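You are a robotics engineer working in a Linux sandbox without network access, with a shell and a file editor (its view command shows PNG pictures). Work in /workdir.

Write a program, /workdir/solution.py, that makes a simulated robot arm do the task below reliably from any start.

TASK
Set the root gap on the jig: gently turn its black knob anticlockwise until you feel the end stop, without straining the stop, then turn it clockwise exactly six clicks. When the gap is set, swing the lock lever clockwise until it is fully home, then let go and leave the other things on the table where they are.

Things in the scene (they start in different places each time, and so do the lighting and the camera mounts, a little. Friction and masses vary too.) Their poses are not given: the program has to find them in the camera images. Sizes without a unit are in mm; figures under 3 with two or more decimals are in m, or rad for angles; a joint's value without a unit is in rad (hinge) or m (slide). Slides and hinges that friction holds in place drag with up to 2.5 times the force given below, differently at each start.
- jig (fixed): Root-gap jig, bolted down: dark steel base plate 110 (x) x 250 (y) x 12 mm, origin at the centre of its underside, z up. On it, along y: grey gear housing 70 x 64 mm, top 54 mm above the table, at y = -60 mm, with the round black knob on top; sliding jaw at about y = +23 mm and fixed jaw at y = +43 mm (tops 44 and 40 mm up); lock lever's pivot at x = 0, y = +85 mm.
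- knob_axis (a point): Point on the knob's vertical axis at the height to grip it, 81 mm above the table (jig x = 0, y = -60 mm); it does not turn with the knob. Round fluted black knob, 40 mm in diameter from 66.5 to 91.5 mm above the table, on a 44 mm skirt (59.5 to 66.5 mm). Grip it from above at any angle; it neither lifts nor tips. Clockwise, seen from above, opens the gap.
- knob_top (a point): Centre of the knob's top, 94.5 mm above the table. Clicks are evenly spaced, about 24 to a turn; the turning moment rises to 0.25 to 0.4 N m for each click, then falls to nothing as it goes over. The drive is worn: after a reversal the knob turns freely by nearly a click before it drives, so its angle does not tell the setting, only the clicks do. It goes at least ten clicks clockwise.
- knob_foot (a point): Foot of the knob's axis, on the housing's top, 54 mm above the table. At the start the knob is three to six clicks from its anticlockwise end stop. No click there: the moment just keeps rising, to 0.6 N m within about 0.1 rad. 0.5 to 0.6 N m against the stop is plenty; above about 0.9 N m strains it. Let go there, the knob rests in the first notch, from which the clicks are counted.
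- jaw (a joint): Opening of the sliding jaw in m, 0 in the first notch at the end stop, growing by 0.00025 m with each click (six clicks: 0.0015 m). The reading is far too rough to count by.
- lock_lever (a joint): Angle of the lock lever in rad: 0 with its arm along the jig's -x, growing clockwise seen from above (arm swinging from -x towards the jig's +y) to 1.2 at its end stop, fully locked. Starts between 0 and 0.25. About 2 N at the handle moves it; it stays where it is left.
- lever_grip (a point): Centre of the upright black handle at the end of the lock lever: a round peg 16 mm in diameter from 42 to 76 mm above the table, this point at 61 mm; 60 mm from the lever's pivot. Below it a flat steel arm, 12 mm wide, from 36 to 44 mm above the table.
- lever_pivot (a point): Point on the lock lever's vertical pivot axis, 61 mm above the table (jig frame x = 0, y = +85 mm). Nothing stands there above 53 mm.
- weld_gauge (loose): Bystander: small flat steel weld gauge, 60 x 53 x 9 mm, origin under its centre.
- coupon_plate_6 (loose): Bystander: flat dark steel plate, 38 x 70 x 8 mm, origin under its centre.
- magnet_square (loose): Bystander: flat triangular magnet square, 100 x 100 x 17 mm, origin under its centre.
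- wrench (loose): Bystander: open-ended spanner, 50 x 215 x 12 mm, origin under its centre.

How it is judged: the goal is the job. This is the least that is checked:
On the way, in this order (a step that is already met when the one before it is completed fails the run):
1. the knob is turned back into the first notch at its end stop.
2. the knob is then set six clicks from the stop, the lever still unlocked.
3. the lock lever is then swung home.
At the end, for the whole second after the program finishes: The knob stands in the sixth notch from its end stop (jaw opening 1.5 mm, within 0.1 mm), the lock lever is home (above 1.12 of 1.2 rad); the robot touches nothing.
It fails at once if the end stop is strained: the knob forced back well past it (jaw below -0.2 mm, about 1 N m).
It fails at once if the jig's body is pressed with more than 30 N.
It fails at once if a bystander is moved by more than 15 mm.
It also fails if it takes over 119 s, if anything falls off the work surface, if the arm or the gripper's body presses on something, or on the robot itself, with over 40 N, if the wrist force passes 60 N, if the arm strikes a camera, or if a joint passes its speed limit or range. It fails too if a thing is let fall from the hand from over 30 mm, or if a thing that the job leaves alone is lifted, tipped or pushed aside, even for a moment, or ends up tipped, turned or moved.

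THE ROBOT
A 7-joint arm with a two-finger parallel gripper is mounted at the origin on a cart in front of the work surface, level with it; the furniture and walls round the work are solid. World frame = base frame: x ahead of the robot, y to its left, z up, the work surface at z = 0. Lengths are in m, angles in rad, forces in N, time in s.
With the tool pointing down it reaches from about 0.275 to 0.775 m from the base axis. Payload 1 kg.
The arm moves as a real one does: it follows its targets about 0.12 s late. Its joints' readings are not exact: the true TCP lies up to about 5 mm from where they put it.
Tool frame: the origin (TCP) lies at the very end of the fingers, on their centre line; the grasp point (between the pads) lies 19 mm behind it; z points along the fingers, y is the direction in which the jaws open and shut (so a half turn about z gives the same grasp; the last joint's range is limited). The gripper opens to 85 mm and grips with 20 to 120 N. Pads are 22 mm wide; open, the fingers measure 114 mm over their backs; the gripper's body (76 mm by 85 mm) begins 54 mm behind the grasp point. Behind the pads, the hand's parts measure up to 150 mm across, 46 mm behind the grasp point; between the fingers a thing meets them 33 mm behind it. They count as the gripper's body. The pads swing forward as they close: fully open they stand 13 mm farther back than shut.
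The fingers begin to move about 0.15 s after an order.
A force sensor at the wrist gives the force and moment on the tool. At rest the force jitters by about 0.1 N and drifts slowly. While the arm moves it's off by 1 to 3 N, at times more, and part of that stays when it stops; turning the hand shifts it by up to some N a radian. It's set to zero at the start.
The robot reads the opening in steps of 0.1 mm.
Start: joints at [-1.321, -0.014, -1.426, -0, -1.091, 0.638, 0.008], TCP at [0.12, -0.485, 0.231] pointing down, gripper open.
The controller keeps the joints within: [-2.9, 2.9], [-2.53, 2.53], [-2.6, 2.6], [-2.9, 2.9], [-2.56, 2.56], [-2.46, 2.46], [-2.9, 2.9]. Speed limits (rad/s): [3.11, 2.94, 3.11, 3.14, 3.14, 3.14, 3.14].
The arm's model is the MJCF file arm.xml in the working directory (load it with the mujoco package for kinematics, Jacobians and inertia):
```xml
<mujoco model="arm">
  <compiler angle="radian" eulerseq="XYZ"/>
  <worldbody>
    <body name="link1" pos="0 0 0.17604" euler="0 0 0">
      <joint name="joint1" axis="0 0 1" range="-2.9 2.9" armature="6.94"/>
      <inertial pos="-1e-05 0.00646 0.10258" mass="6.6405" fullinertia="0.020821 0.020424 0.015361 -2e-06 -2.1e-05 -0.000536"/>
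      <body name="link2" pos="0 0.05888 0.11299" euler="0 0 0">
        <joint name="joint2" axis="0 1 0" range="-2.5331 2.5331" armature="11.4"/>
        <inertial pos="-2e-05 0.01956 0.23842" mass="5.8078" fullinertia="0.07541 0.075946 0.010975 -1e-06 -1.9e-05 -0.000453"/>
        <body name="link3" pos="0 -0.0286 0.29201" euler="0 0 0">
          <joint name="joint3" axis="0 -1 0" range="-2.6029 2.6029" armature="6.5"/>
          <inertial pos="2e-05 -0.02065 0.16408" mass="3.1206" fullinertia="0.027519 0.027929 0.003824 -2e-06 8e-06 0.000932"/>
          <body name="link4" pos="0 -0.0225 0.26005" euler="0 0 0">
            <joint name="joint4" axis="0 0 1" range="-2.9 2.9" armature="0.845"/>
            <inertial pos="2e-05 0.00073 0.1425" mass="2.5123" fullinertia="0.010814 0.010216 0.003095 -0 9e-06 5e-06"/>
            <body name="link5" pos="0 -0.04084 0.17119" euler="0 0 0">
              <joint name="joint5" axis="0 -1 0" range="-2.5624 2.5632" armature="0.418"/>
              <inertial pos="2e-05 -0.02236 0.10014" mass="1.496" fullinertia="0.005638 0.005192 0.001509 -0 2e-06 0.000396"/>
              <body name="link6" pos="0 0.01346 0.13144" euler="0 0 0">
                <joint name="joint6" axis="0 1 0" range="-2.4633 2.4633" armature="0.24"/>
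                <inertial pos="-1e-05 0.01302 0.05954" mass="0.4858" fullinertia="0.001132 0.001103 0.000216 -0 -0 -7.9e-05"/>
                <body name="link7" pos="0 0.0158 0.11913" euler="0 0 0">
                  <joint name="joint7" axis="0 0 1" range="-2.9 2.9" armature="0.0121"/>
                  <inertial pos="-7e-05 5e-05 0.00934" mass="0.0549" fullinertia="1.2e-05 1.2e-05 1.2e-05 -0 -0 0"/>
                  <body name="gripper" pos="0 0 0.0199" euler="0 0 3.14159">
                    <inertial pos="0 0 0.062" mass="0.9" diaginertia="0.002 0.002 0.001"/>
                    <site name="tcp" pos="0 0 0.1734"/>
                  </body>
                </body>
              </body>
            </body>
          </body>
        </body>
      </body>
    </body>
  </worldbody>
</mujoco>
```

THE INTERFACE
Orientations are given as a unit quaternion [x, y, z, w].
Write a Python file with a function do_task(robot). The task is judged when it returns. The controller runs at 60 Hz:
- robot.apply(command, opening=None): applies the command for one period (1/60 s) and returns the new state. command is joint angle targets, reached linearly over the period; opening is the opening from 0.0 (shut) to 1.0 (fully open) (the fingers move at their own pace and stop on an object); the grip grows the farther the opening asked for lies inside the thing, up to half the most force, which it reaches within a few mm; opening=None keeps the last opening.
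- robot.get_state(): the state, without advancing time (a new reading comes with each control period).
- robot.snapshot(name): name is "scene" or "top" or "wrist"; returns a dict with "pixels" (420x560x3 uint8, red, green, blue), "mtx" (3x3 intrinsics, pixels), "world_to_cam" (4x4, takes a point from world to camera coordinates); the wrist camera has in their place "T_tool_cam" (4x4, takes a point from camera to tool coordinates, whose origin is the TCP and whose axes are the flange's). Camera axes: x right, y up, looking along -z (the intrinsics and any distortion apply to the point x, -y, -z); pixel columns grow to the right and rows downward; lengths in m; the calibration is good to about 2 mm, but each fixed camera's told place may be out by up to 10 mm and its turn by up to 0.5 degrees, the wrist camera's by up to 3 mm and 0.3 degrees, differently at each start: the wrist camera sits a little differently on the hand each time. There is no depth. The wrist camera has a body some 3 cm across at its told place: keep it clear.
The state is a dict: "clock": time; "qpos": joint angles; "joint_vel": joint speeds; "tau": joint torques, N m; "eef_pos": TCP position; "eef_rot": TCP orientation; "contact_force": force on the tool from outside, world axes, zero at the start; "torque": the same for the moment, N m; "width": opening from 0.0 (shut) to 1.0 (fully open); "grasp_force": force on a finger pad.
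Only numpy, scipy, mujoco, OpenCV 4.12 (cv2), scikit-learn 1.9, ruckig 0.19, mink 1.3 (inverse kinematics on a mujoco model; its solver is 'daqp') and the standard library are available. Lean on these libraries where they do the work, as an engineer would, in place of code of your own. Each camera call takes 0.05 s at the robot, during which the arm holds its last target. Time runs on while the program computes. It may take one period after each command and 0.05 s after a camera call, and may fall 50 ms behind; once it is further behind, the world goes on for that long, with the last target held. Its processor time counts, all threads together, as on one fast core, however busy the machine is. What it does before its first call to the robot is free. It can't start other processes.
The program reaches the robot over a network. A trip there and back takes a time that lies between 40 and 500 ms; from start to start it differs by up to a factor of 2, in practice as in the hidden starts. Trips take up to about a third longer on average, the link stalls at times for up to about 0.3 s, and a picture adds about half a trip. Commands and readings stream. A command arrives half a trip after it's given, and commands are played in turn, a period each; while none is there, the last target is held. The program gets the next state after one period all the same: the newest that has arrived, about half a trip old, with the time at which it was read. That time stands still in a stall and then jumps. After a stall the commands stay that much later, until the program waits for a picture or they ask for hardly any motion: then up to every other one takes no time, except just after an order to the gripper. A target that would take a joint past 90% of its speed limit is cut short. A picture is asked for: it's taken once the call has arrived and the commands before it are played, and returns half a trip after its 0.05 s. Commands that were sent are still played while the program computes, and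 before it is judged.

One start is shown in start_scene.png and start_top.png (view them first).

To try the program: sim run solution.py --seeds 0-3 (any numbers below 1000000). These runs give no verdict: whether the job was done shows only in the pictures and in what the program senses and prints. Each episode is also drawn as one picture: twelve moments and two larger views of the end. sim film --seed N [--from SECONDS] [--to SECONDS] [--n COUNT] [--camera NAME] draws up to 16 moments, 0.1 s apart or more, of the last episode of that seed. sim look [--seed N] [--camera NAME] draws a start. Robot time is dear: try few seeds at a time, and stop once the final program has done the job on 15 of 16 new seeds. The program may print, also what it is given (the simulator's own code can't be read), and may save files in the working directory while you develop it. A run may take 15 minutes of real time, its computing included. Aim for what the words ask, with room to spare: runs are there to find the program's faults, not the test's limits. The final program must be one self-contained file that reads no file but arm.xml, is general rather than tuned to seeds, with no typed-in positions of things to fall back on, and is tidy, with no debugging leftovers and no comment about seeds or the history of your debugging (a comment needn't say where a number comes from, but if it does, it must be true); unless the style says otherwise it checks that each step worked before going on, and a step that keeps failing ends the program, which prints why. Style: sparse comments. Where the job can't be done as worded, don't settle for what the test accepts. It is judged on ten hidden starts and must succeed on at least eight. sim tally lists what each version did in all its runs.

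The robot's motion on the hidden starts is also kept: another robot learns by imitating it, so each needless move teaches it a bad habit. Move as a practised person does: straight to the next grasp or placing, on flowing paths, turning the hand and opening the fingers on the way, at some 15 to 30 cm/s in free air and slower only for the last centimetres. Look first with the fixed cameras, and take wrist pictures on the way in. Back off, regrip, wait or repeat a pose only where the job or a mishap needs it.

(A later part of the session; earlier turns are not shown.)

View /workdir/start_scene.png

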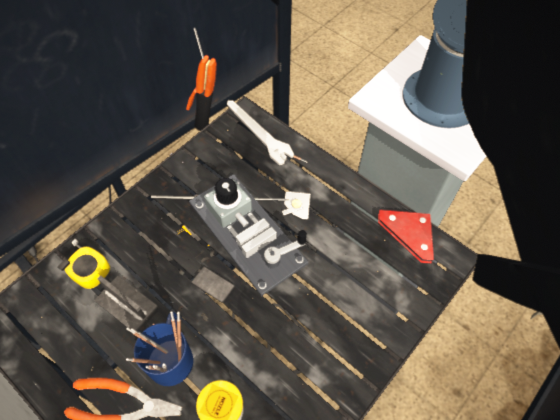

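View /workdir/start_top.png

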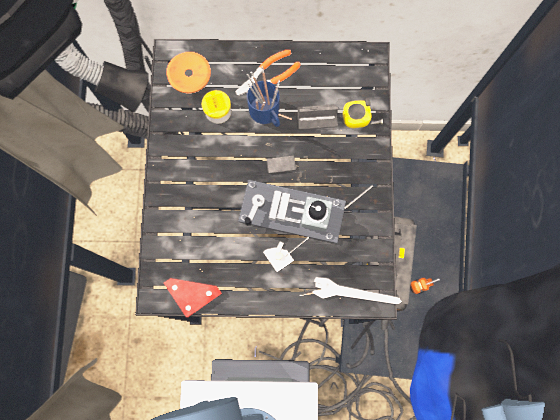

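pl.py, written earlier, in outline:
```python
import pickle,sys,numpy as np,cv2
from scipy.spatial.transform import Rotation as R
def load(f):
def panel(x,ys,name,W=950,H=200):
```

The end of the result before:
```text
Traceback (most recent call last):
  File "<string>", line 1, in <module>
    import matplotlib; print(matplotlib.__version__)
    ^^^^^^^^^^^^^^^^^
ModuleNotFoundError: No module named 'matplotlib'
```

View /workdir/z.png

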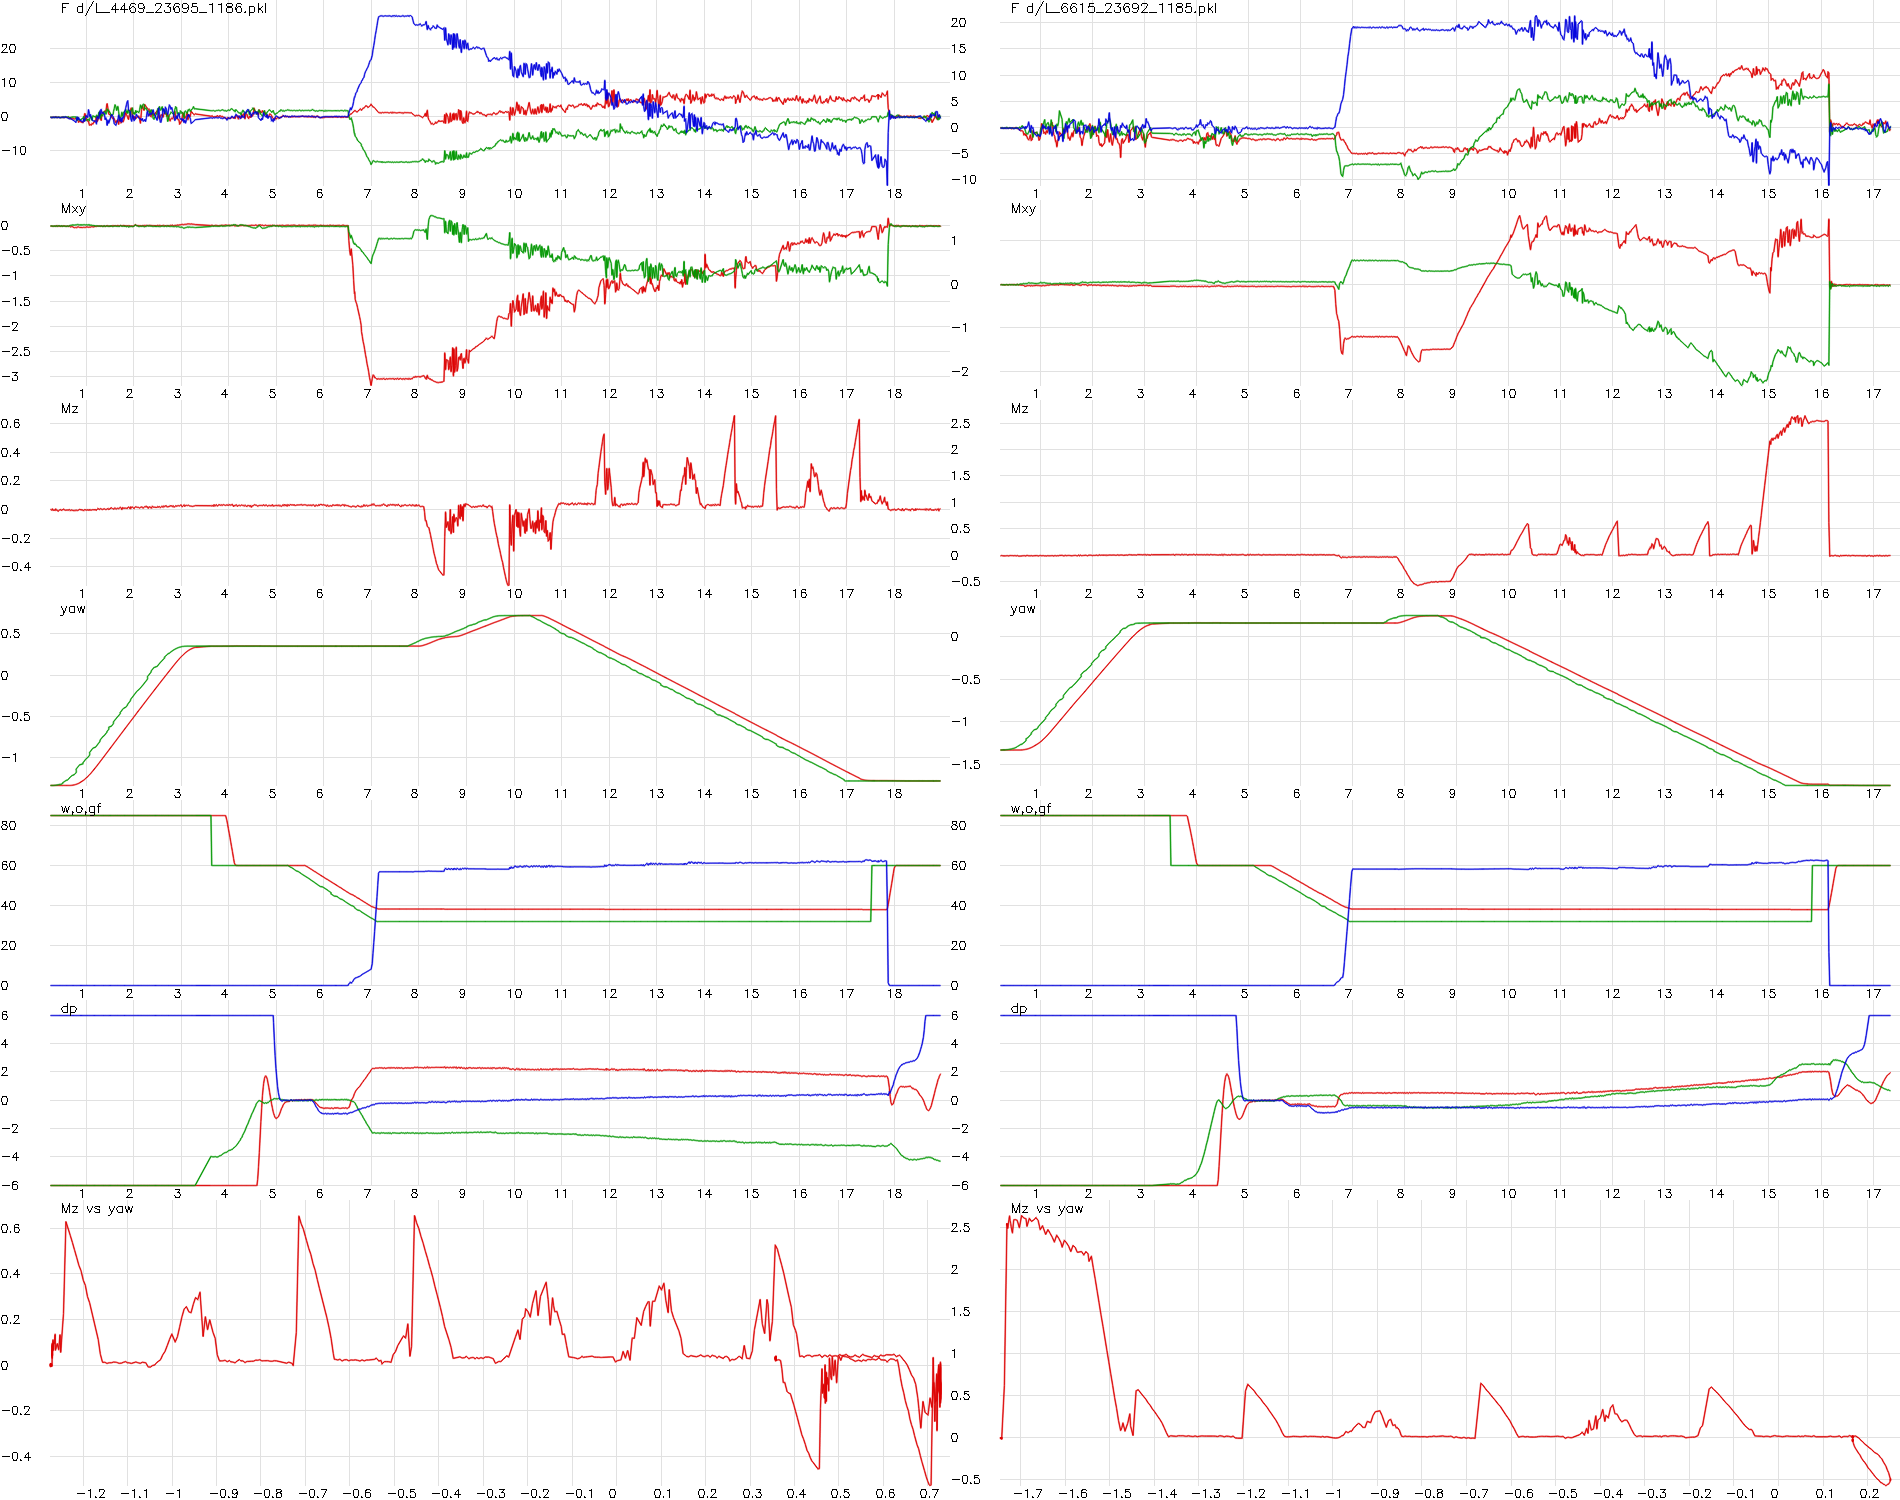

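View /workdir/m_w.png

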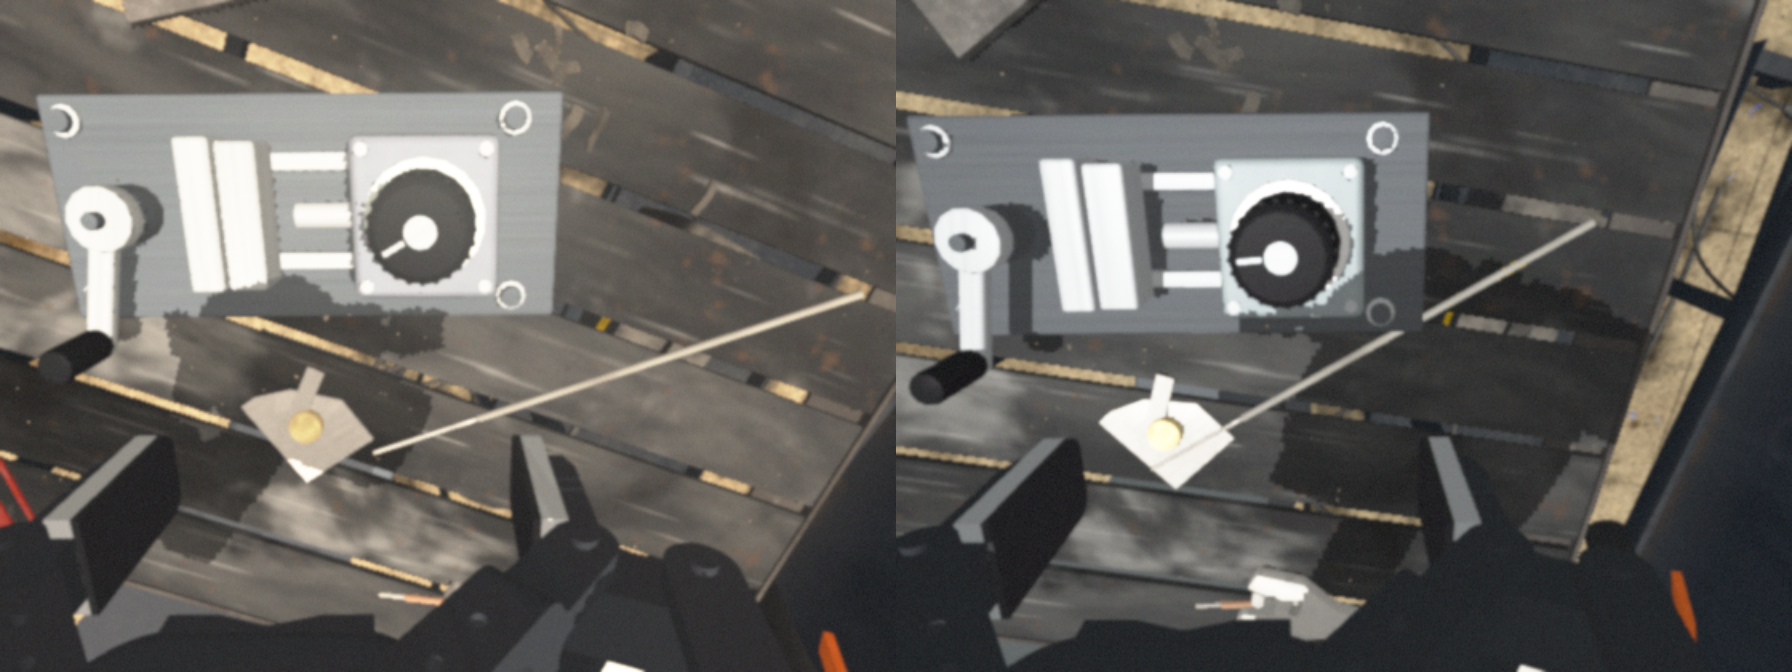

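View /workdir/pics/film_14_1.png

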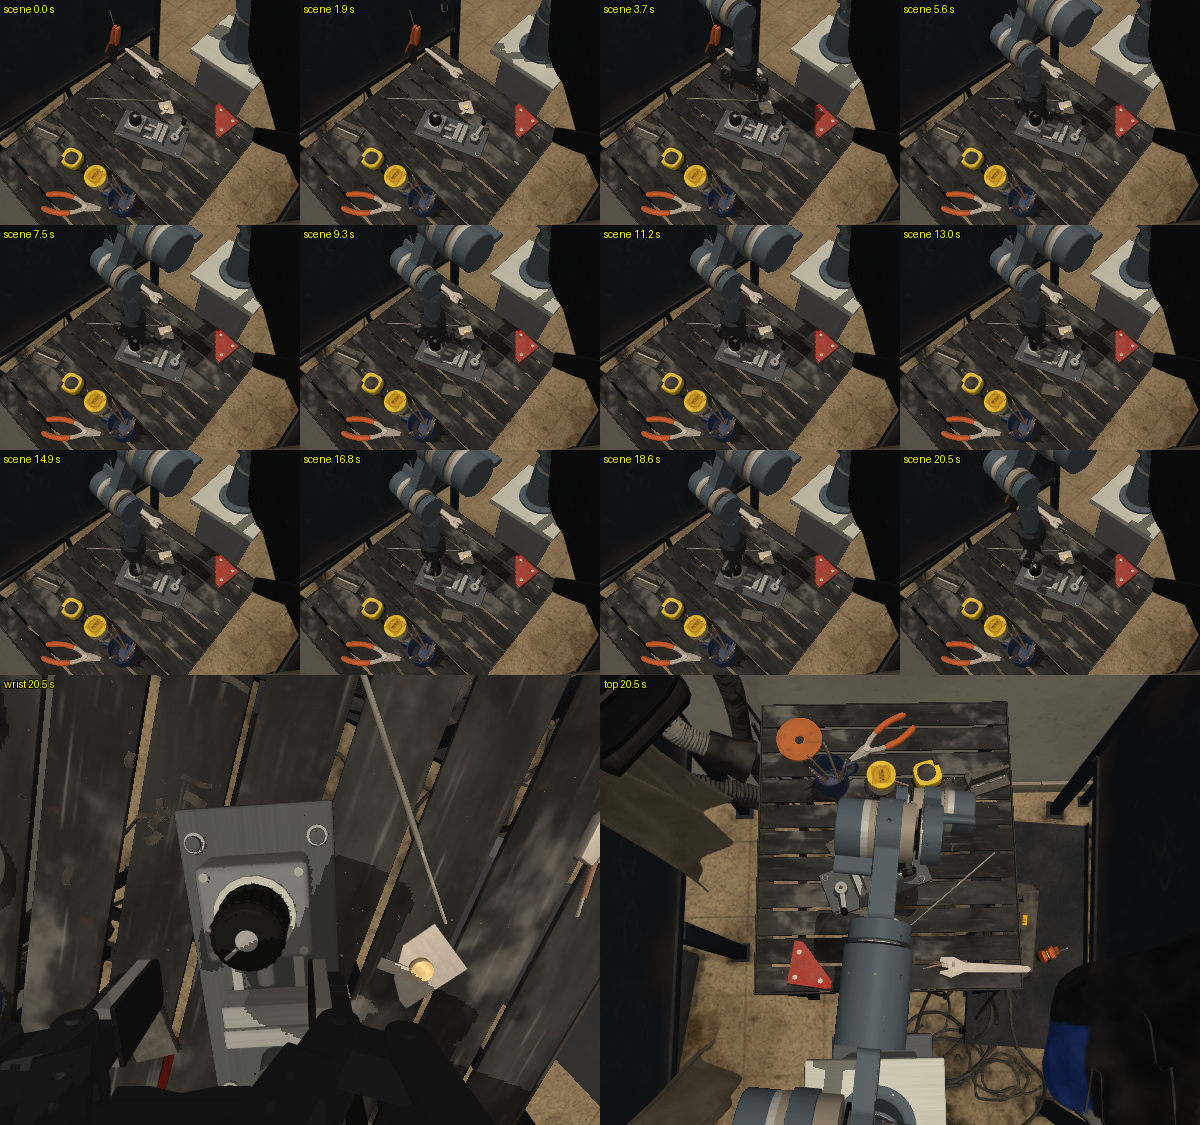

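```bash
cd /workdir; python - <<'E'
from pl import *;import glob
np.set_printoptions(precision=3,suppress=True,linewidth=170)
d=load(glob.glob('d/L_4469*')[0]);t=d['t']
L,_=pickle.load(open(glob.glob('d/L_4469*')[0],'rb'));tau=np.array([l[2]['tau'] for l in L])
ims=[]
for a,b in [(8,11.2),(11.5,14.9)]:
    k=(t>a)&(t<b)
    ims.append(np.vstack([panel(t[k],[d['M'][k,2],-tau[k,6]],'Mz,tau7',H=350),panel(t[k],d['F'][k].T,'F'),panel(t[k],d['M'][k,:2].T,'M'),panel(t[k],[d['qv'][k,6]],'qv7'),panel(t[k],[d['gf'][k]],'gf'),panel(t[k],[d['w'][k]],'w')]))
cv2.imwrite('z.png',np.hstack(ims))
k=(t>13.4)&(t<14.8)
print(np.c_[t,d['yaw'],d['M'][:,2],tau[:,6],d['gf']][k])
E
```

View /workdir/z.png

```text
[[13.408 -0.094  0.033  0.377 60.649]
 [13.425 -0.099  0.035  0.378 60.647]
 [13.458 -0.109  0.038  0.38  60.645]
 [13.475 -0.114  0.088  0.419 60.695]
 [13.492 -0.118  0.138  0.485 60.73 ]
 [13.508 -0.123  0.136  0.512 60.659]
 [13.517 -0.126  0.171  0.496 60.733]
 [13.533 -0.131  0.202  0.566 60.624]
 [13.55  -0.135  0.238  0.581 60.583]
 [13.567 -0.14   0.236  0.609 60.973]
 [13.575 -0.143  0.262  0.609 60.478]
 [13.583 -0.145  0.297  0.605 60.888]
 [13.6   -0.15   0.178  0.506 60.979]
 [13.617 -0.155  0.29   0.635 60.589]
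 [13.633 -0.16   0.366  0.778 61.024]
 [13.675 -0.172  0.303  0.671 61.668]
 [13.692 -0.178  0.219  0.578 61.067]
 [13.708 -0.183  0.328  0.665 61.677]
 [13.733 -0.19   0.273  0.621 61.663]
 [13.75  -0.195  0.213  0.514 61.316]
 [13.767 -0.2    0.236  0.605 61.13 ]
 [13.783 -0.206  0.249  0.578 61.569]
 [13.792 -0.208  0.216  0.602 61.144]
 [13.792 -0.208  0.216  0.602 61.144]
 [13.792 -0.208  0.216  0.602 61.144]
 [13.808 -0.213  0.203  0.53  61.53 ]
 [13.825 -0.218  0.114  0.428 61.281]
 [13.842 -0.223  0.156  0.56  61.029]
 [13.858 -0.228  0.126  0.471 61.567]
 [13.908 -0.244  0.037  0.363 61.274]
 [13.925 -0.249  0.042  0.393 61.535]
 [13.95  -0.256  0.026  0.383 60.921]
 [13.967 -0.261  0.018  0.367 61.187]
 [13.983 -0.266  0.017  0.362 61.326]
 [14.    -0.271  0.012  0.363 61.34 ]
 [14.008 -0.274  0.01   0.36  61.13 ]
 [14.025 -0.279  0.03   0.384 61.103]
 [14.042 -0.284  0.034  0.381 61.102]
 [14.058 -0.289  0.037  0.386 61.132]
 [14.083 -0.296  0.037  0.381 61.149]
 [14.1   -0.301  0.031  0.391 61.153]
 [14.117 -0.306  0.034  0.383 61.163]
 [14.133 -0.311  0.031  0.372 61.152]
 [14.15  -0.316  0.035  0.38  61.163]
 [14.158 -0.319  0.03   0.385 61.158]
 [14.175 -0.324  0.035  0.385 61.168]
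 [14.192 -0.329  0.034  0.375 61.176]
 [14.208 -0.334  0.03   0.372 61.181]
 [14.217 -0.336  0.034  0.391 61.176]
 [14.217 -0.336  0.034  0.391 61.176]
 [14.217 -0.336  0.034  0.391 61.176]
 [14.225 -0.339  0.04   0.389 61.178]
 [14.242 -0.344  0.034  0.389 61.179]
 [14.258 -0.349  0.033  0.384 61.184]
 [14.275 -0.354  0.038  0.38  61.183]
 [14.325 -0.369  0.031  0.382 61.193]
 [14.342 -0.373  0.08   0.425 61.18 ]
 [14.358 -0.378  0.113  0.467 61.212]
 [14.392 -0.388  0.171  0.551 61.21 ]
 [14.408 -0.393  0.215  0.572 61.081]
 [14.425 -0.398  0.256  0.606 61.134]
 [14.45  -0.405  0.311  0.67  61.084]
 [14.467 -0.41   0.347  0.709 61.098]
 [14.483 -0.415  0.386  0.747 61.08 ]
 [14.5   -0.419  0.421  0.773 61.111]
 [14.508 -0.422  0.436  0.799 61.101]
 [14.525 -0.427  0.471  0.832 61.106]
 [14.542 -0.431  0.503  0.861 61.121]
 [14.558 -0.436  0.538  0.903 61.12 ]
 [14.575 -0.441  0.567  0.932 61.136]
 [14.592 -0.446  0.601  0.954 61.138]
 [14.608 -0.451  0.626  0.981 61.149]
 [14.625 -0.456  0.659  1.023 61.156]
 [14.642 -0.462  0.084  0.485 61.079]
 [14.65  -0.466  0.041  0.287 61.439]
 [14.65  -0.466  0.041  0.287 61.439]
 [14.667 -0.471  0.183  0.509 61.464]
 [14.683 -0.476  0.121  0.443 61.318]
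 [14.7   -0.481  0.129  0.473 61.19 ]
 [14.742 -0.493  0.087  0.408 61.587]
 [14.758 -0.498  0.061  0.408 61.475]
 [14.775 -0.504  0.048  0.381 61.361]
 [14.792 -0.509  0.014  0.398 61.232]]
```

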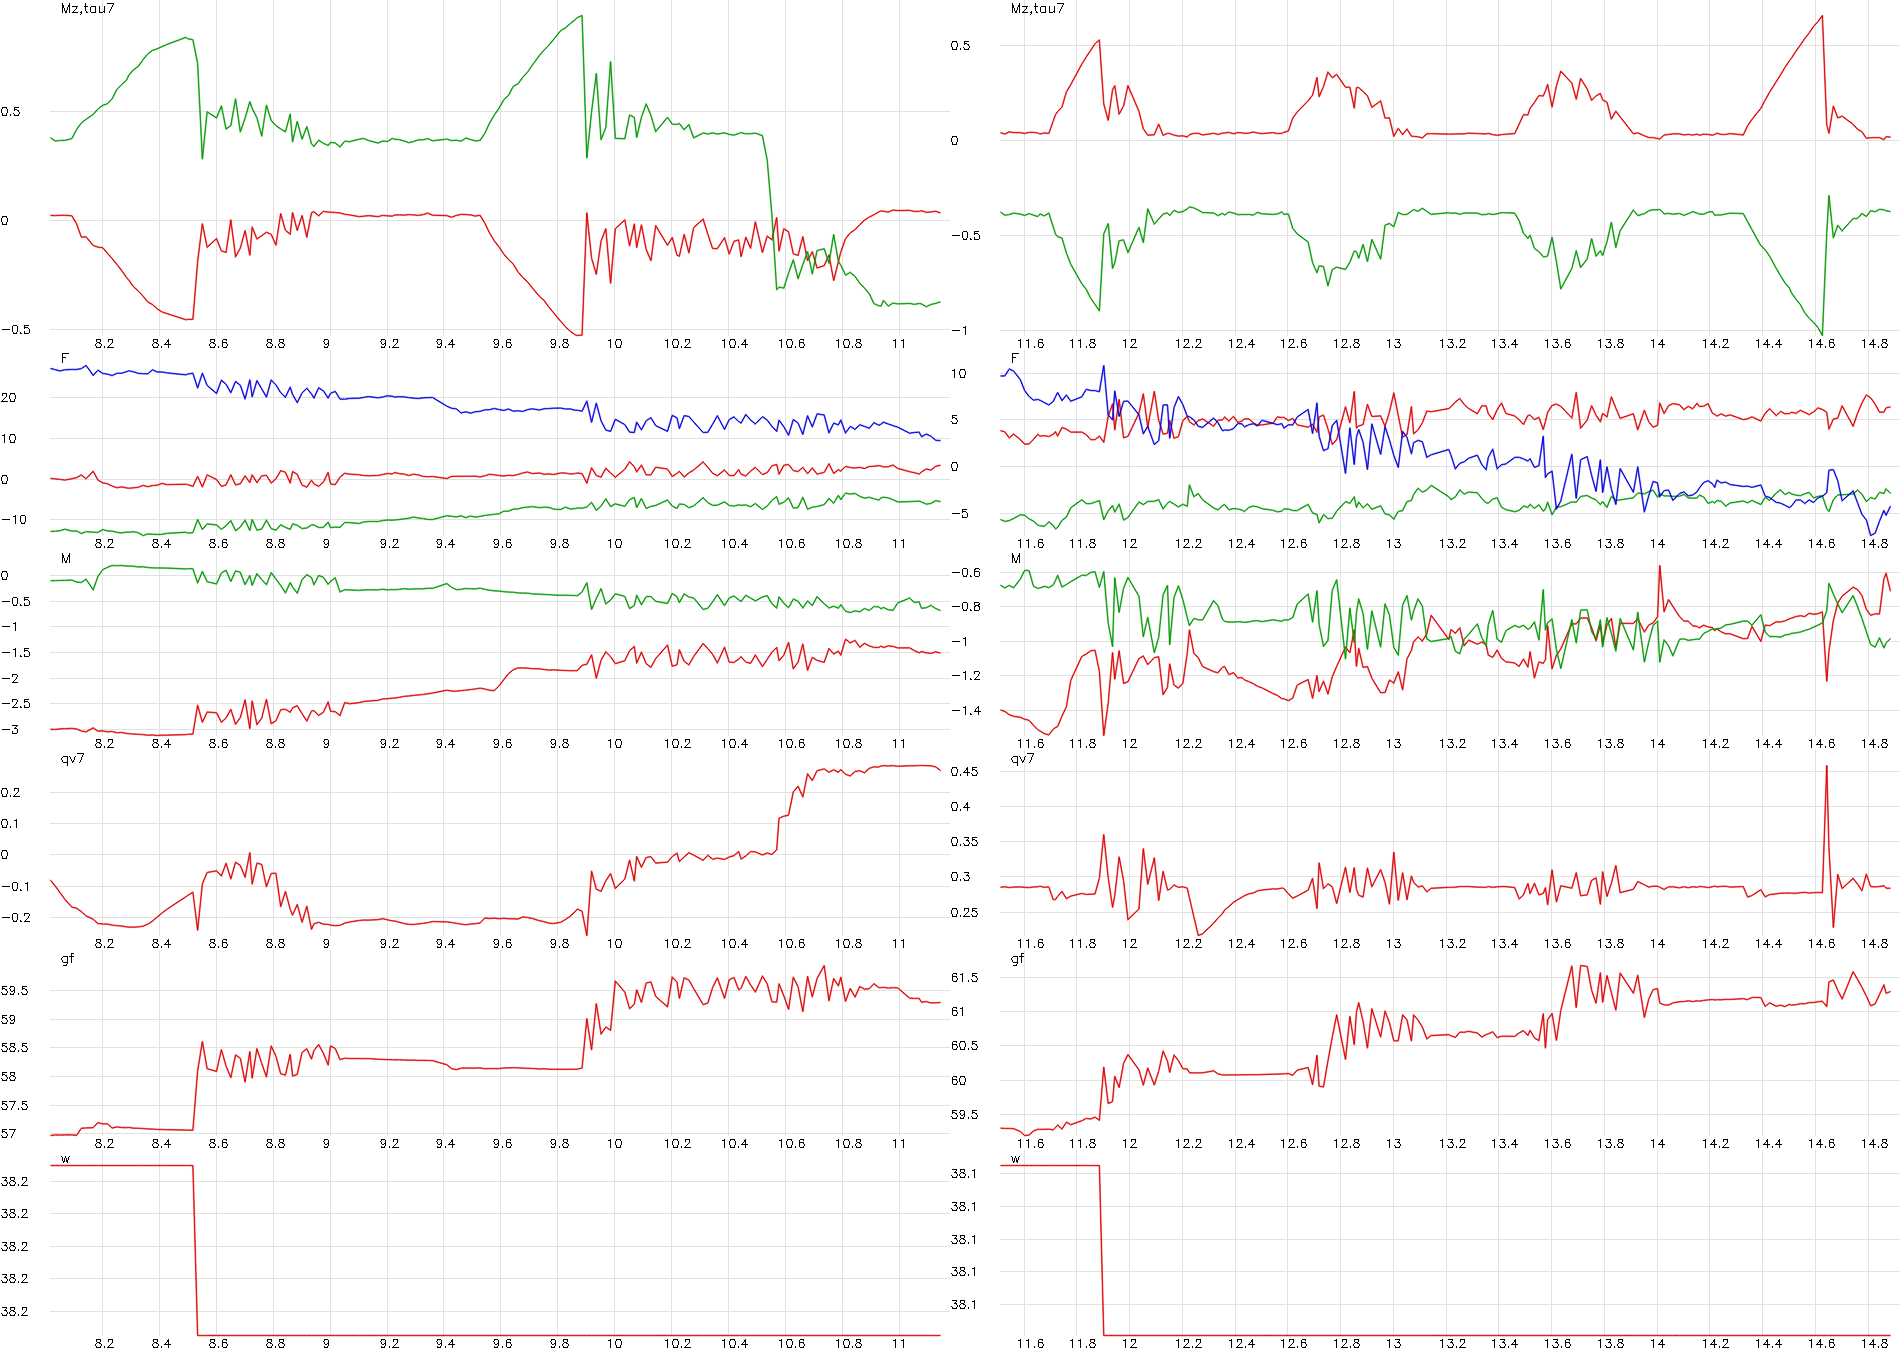

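```bash
cd /workdir; python - <<'E'
from pl import *;import glob
ims=[]
for f in glob.glob('d/L_*'):
    d=load(f);t=d['t'];k=t>5.1;k&=d['tg'][:,2]<.078;p0=d['tg'][k][0,:3]
    ims.append(np.vstack([panel(t[k],[(d['tg'][k,i]-p0[i])*1e3,(d['p'][k,i]-p0[i])*1e3,d['F'][k,i]/5],'tg,p,F/5',H=300) for i in range(3)]+[panel(t[k],d['R'][k,:2,2].T*1e3,'tilt mrad')]))
cv2.imwrite('z.png',np.hstack(ims))
E
cat > e2.py <<'E'
def do_task(robot):
    r=Rec(robot)
    try: run(r)
    finally: r.save()
def run(robot):
    arm=Arm(robot);robot.arm=arm
    jig,sc=fit_jig(View(robot.snapshot('top')))
    knob=jig[:2]+turn2d(jig[2])@KNOB
    yaw=jig[2]
    look=np.array([*(knob-turn2d(yaw)@[.045,0]),.16,yaw])
    mid=(arm.target+look)/2;mid[2]=.29
    for p in arm.curve(mid,look): arm.step(p)
    arm.hold(.1)
    k2,sc2=fit_knob(arm.wrist_view(),knob);print(jig,knob,k2,sc,sc2)
    arm.opening=.06
    g=np.array([*k2,.070,yaw])
    for p in arm.curve(g+[0,0,.06,0],g+[0,0,.05,0],g,speed=.15): arm.step(p)
    arm.hold(.4)
    F0=arm.state['contact_force'].copy();M0=arm.state['torque'][2]
    def comply():
        F=arm.state['contact_force']-F0
        n=np.linalg.norm(F)
        return np.append(F*max(n-2,0)/max(n,1e-6)*1.5e-4*DT,0)
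    for i in range(110):
        arm.opening=max(arm.opening-.015*DT,.0375);arm.step(arm.target+comply())
    for o,v,goal in [(.0375,.3,-.8),(.0375,.3,.5),(.0365,.3,-.8),(.0365,.3,.5),(.0365,.6,-.8),(.032,.6,.5),(.032,.15,-.5),(.032,.3,.5)]:
        arm.opening=o
        for p in np.linspace(arm.target[3],yaw+goal,int(abs(yaw+goal-arm.target[3])/v*60)):
            x=arm.target+comply();x[3]=p;arm.step(x)
    arm.opening=.06;arm.hold(.6)
E
cat solution.py log.py e2.py > x.py; mkdir -p old; mv d/L_* old; sim run x.py --seeds 0; cp z.png m_w.png; python pl.py d/L_*
```

View /workdir/m_w.png

View /workdir/z.png

```text
seed 0: ran (39.21 s)
  peaks (forces smoothed over 0.04 s; joint_speed as a share of its limit): {'wrist_N': 19.98, 'joint_speed': 0.26}
  printed:
    [ 0.59882772 -0.08937052  0.16525788  0.18896045] [ 0.60869812 -0.14855307] [ 0.60214401 -0.15029172] 90.14612579345703 143.5513153076172
    /workdir/d/L_6615_23796_1313.pkl
seed 0 drawn, picture: /workdir/pics/film_15_0.png
1 run
```

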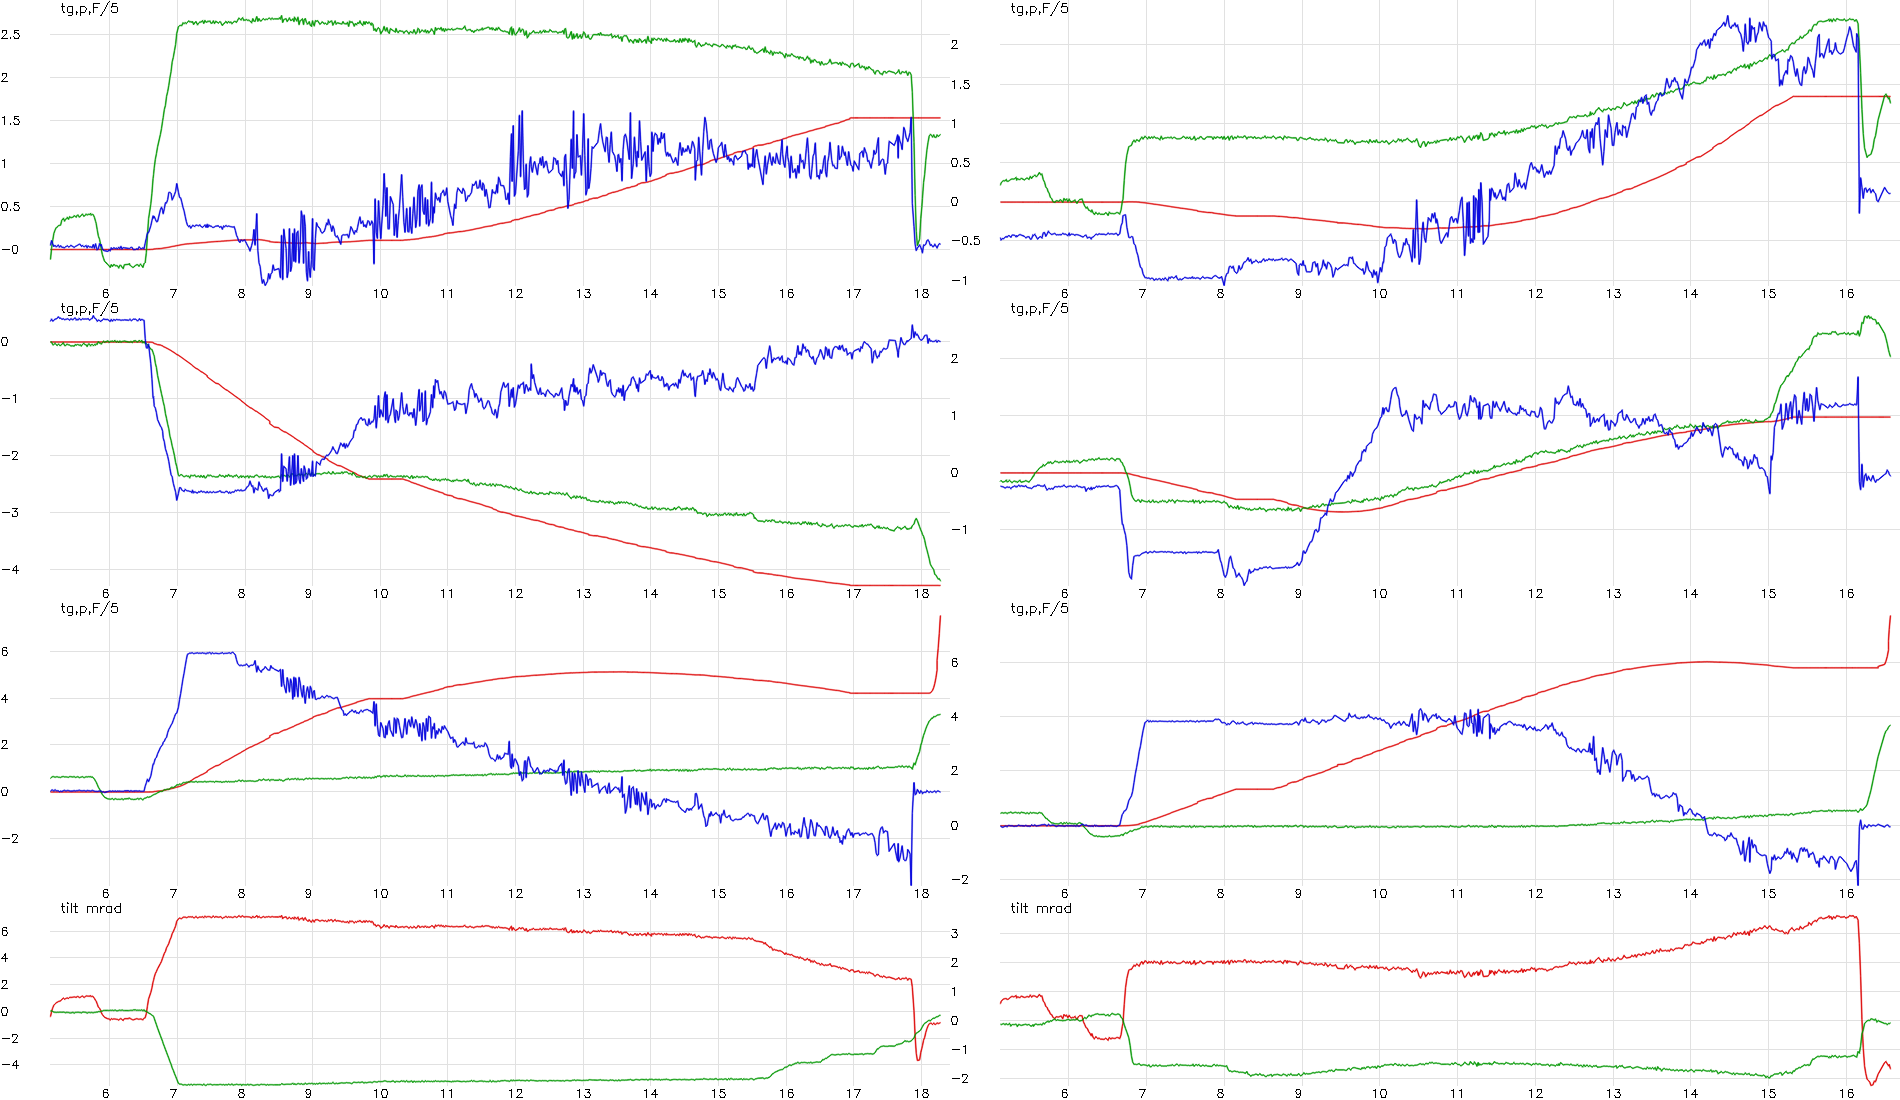

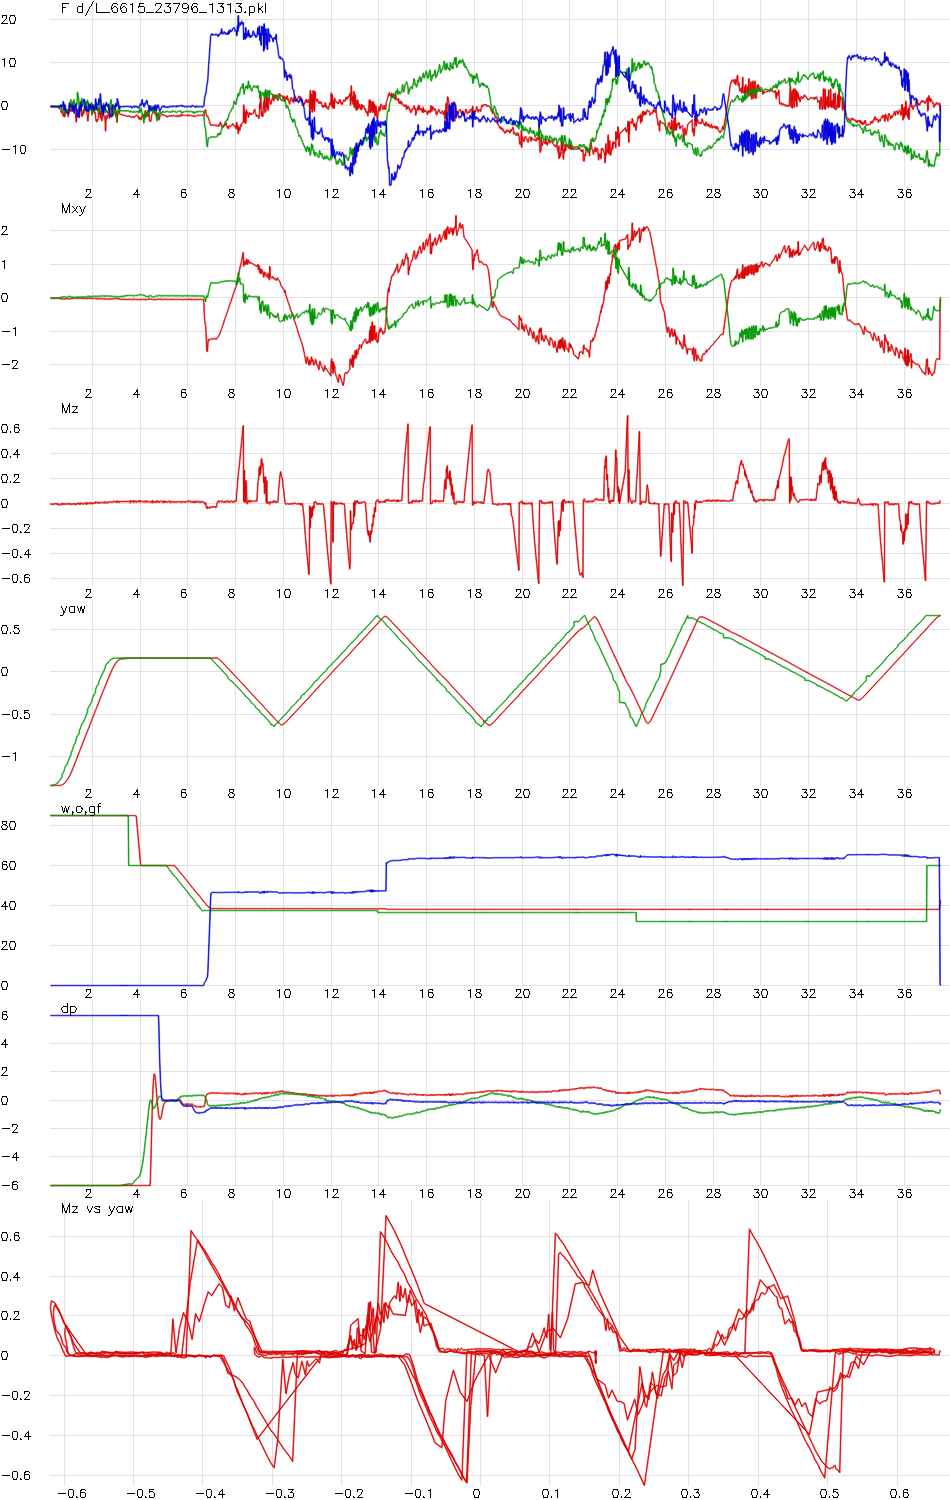

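```bash
cd /workdir; cat > e3.py <<'E'
def do_task(robot):
    r=Rec(robot)
    try: run(r)
    finally: r.save()
def run(robot):
    arm=Arm(robot);robot.arm=arm
    jig,sc=fit_jig(View(robot.snapshot('top')))
    knob=jig[:2]+turn2d(jig[2])@KNOB
    yaw=jig[2]-.2
    look=np.array([*(knob-turn2d(yaw)@[.045,0]),.16,yaw])
    mid=(arm.target+look)/2;mid[2]=.29
    for p in arm.curve(mid,look): arm.step(p)
    arm.hold(.1)
    k2,sc2=fit_knob(arm.wrist_view(),knob);print(jig,knob,k2,sc,sc2)
    arm.opening=.056
    g=np.array([*k2,.068,yaw])
    for p in arm.curve(g+[0,0,.06,0],g+[0,0,.05,0],g,speed=.15): arm.step(p)
    M0=arm.state['torque'][2]
    def comply():
        return np.append((arm.pose-arm.target)[:2]*DT/.6,[0,0])
    for i in range(50):
        arm.opening=.056-(i+1)/50*.0178;arm.step(arm.target+[0,0,.004/50,0])
    for i in range(30): arm.step(arm.target+comply())
    def acw():
      for i in range(1200):
        m=-(arm.state['torque'][2]-M0)
        if m>.76: break
        room=arm.pose[3]+(.86-max(m,0))/7-arm.target[3]
        arm.step(arm.target+comply()+[0,0,0,np.clip(room*8,0,.3)*DT])
      arm.hold(.4)
    acw()
    for i in range(int(2.0/.4*60)):
        arm.step(arm.target+comply()+[0,0,0,-.4*DT])
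    arm.opening=.0365
    acw()
    for i in range(int(.3/.4*60)):
        arm.step(arm.target+comply()+[0,0,0,-.4*DT])
    arm.opening=.06;arm.hold(.4)
E
cat solution.py log.py e3.py > x.py; mv d/L_* old; sim run x.py --seeds 2-3;  python pl.py d/L_*
```

View /workdir/z.png

```text
seed 2: ran (35.37 s)
  peaks (forces smoothed over 0.04 s; joint_speed as a share of its limit): {'wrist_N': 57.77, 'joint_speed': 0.2}
  printed:
    [ 0.56001977 -0.10363893 -0.32676073  0.05929041] [ 0.54076116 -0.16046415] [ 0.53177018 -0.16377118] 90.98501586914062 79.57283782958984
    /workdir/d/L_fc55_23873_1360.pkl
seed 3: ran (30.77 s)
  peaks (forces smoothed over 0.04 s; joint_speed as a share of its limit): {'wrist_N': 26.48, 'joint_speed': 0.19}
  printed:
    [ 0.53842055 -0.12267516  0.07186384  0.14954325] [ 0.54272867 -0.18252029] [ 0.54193639 -0.17624569] 76.83891296386719 65.18344116210938
    /workdir/d/L_27a6_23871_1361.pkl
seed 2 drawn, picture: /workdir/pics/film_17_2.png
seed 3 drawn, picture: /workdir/pics/film_17_3.png
2 run
```

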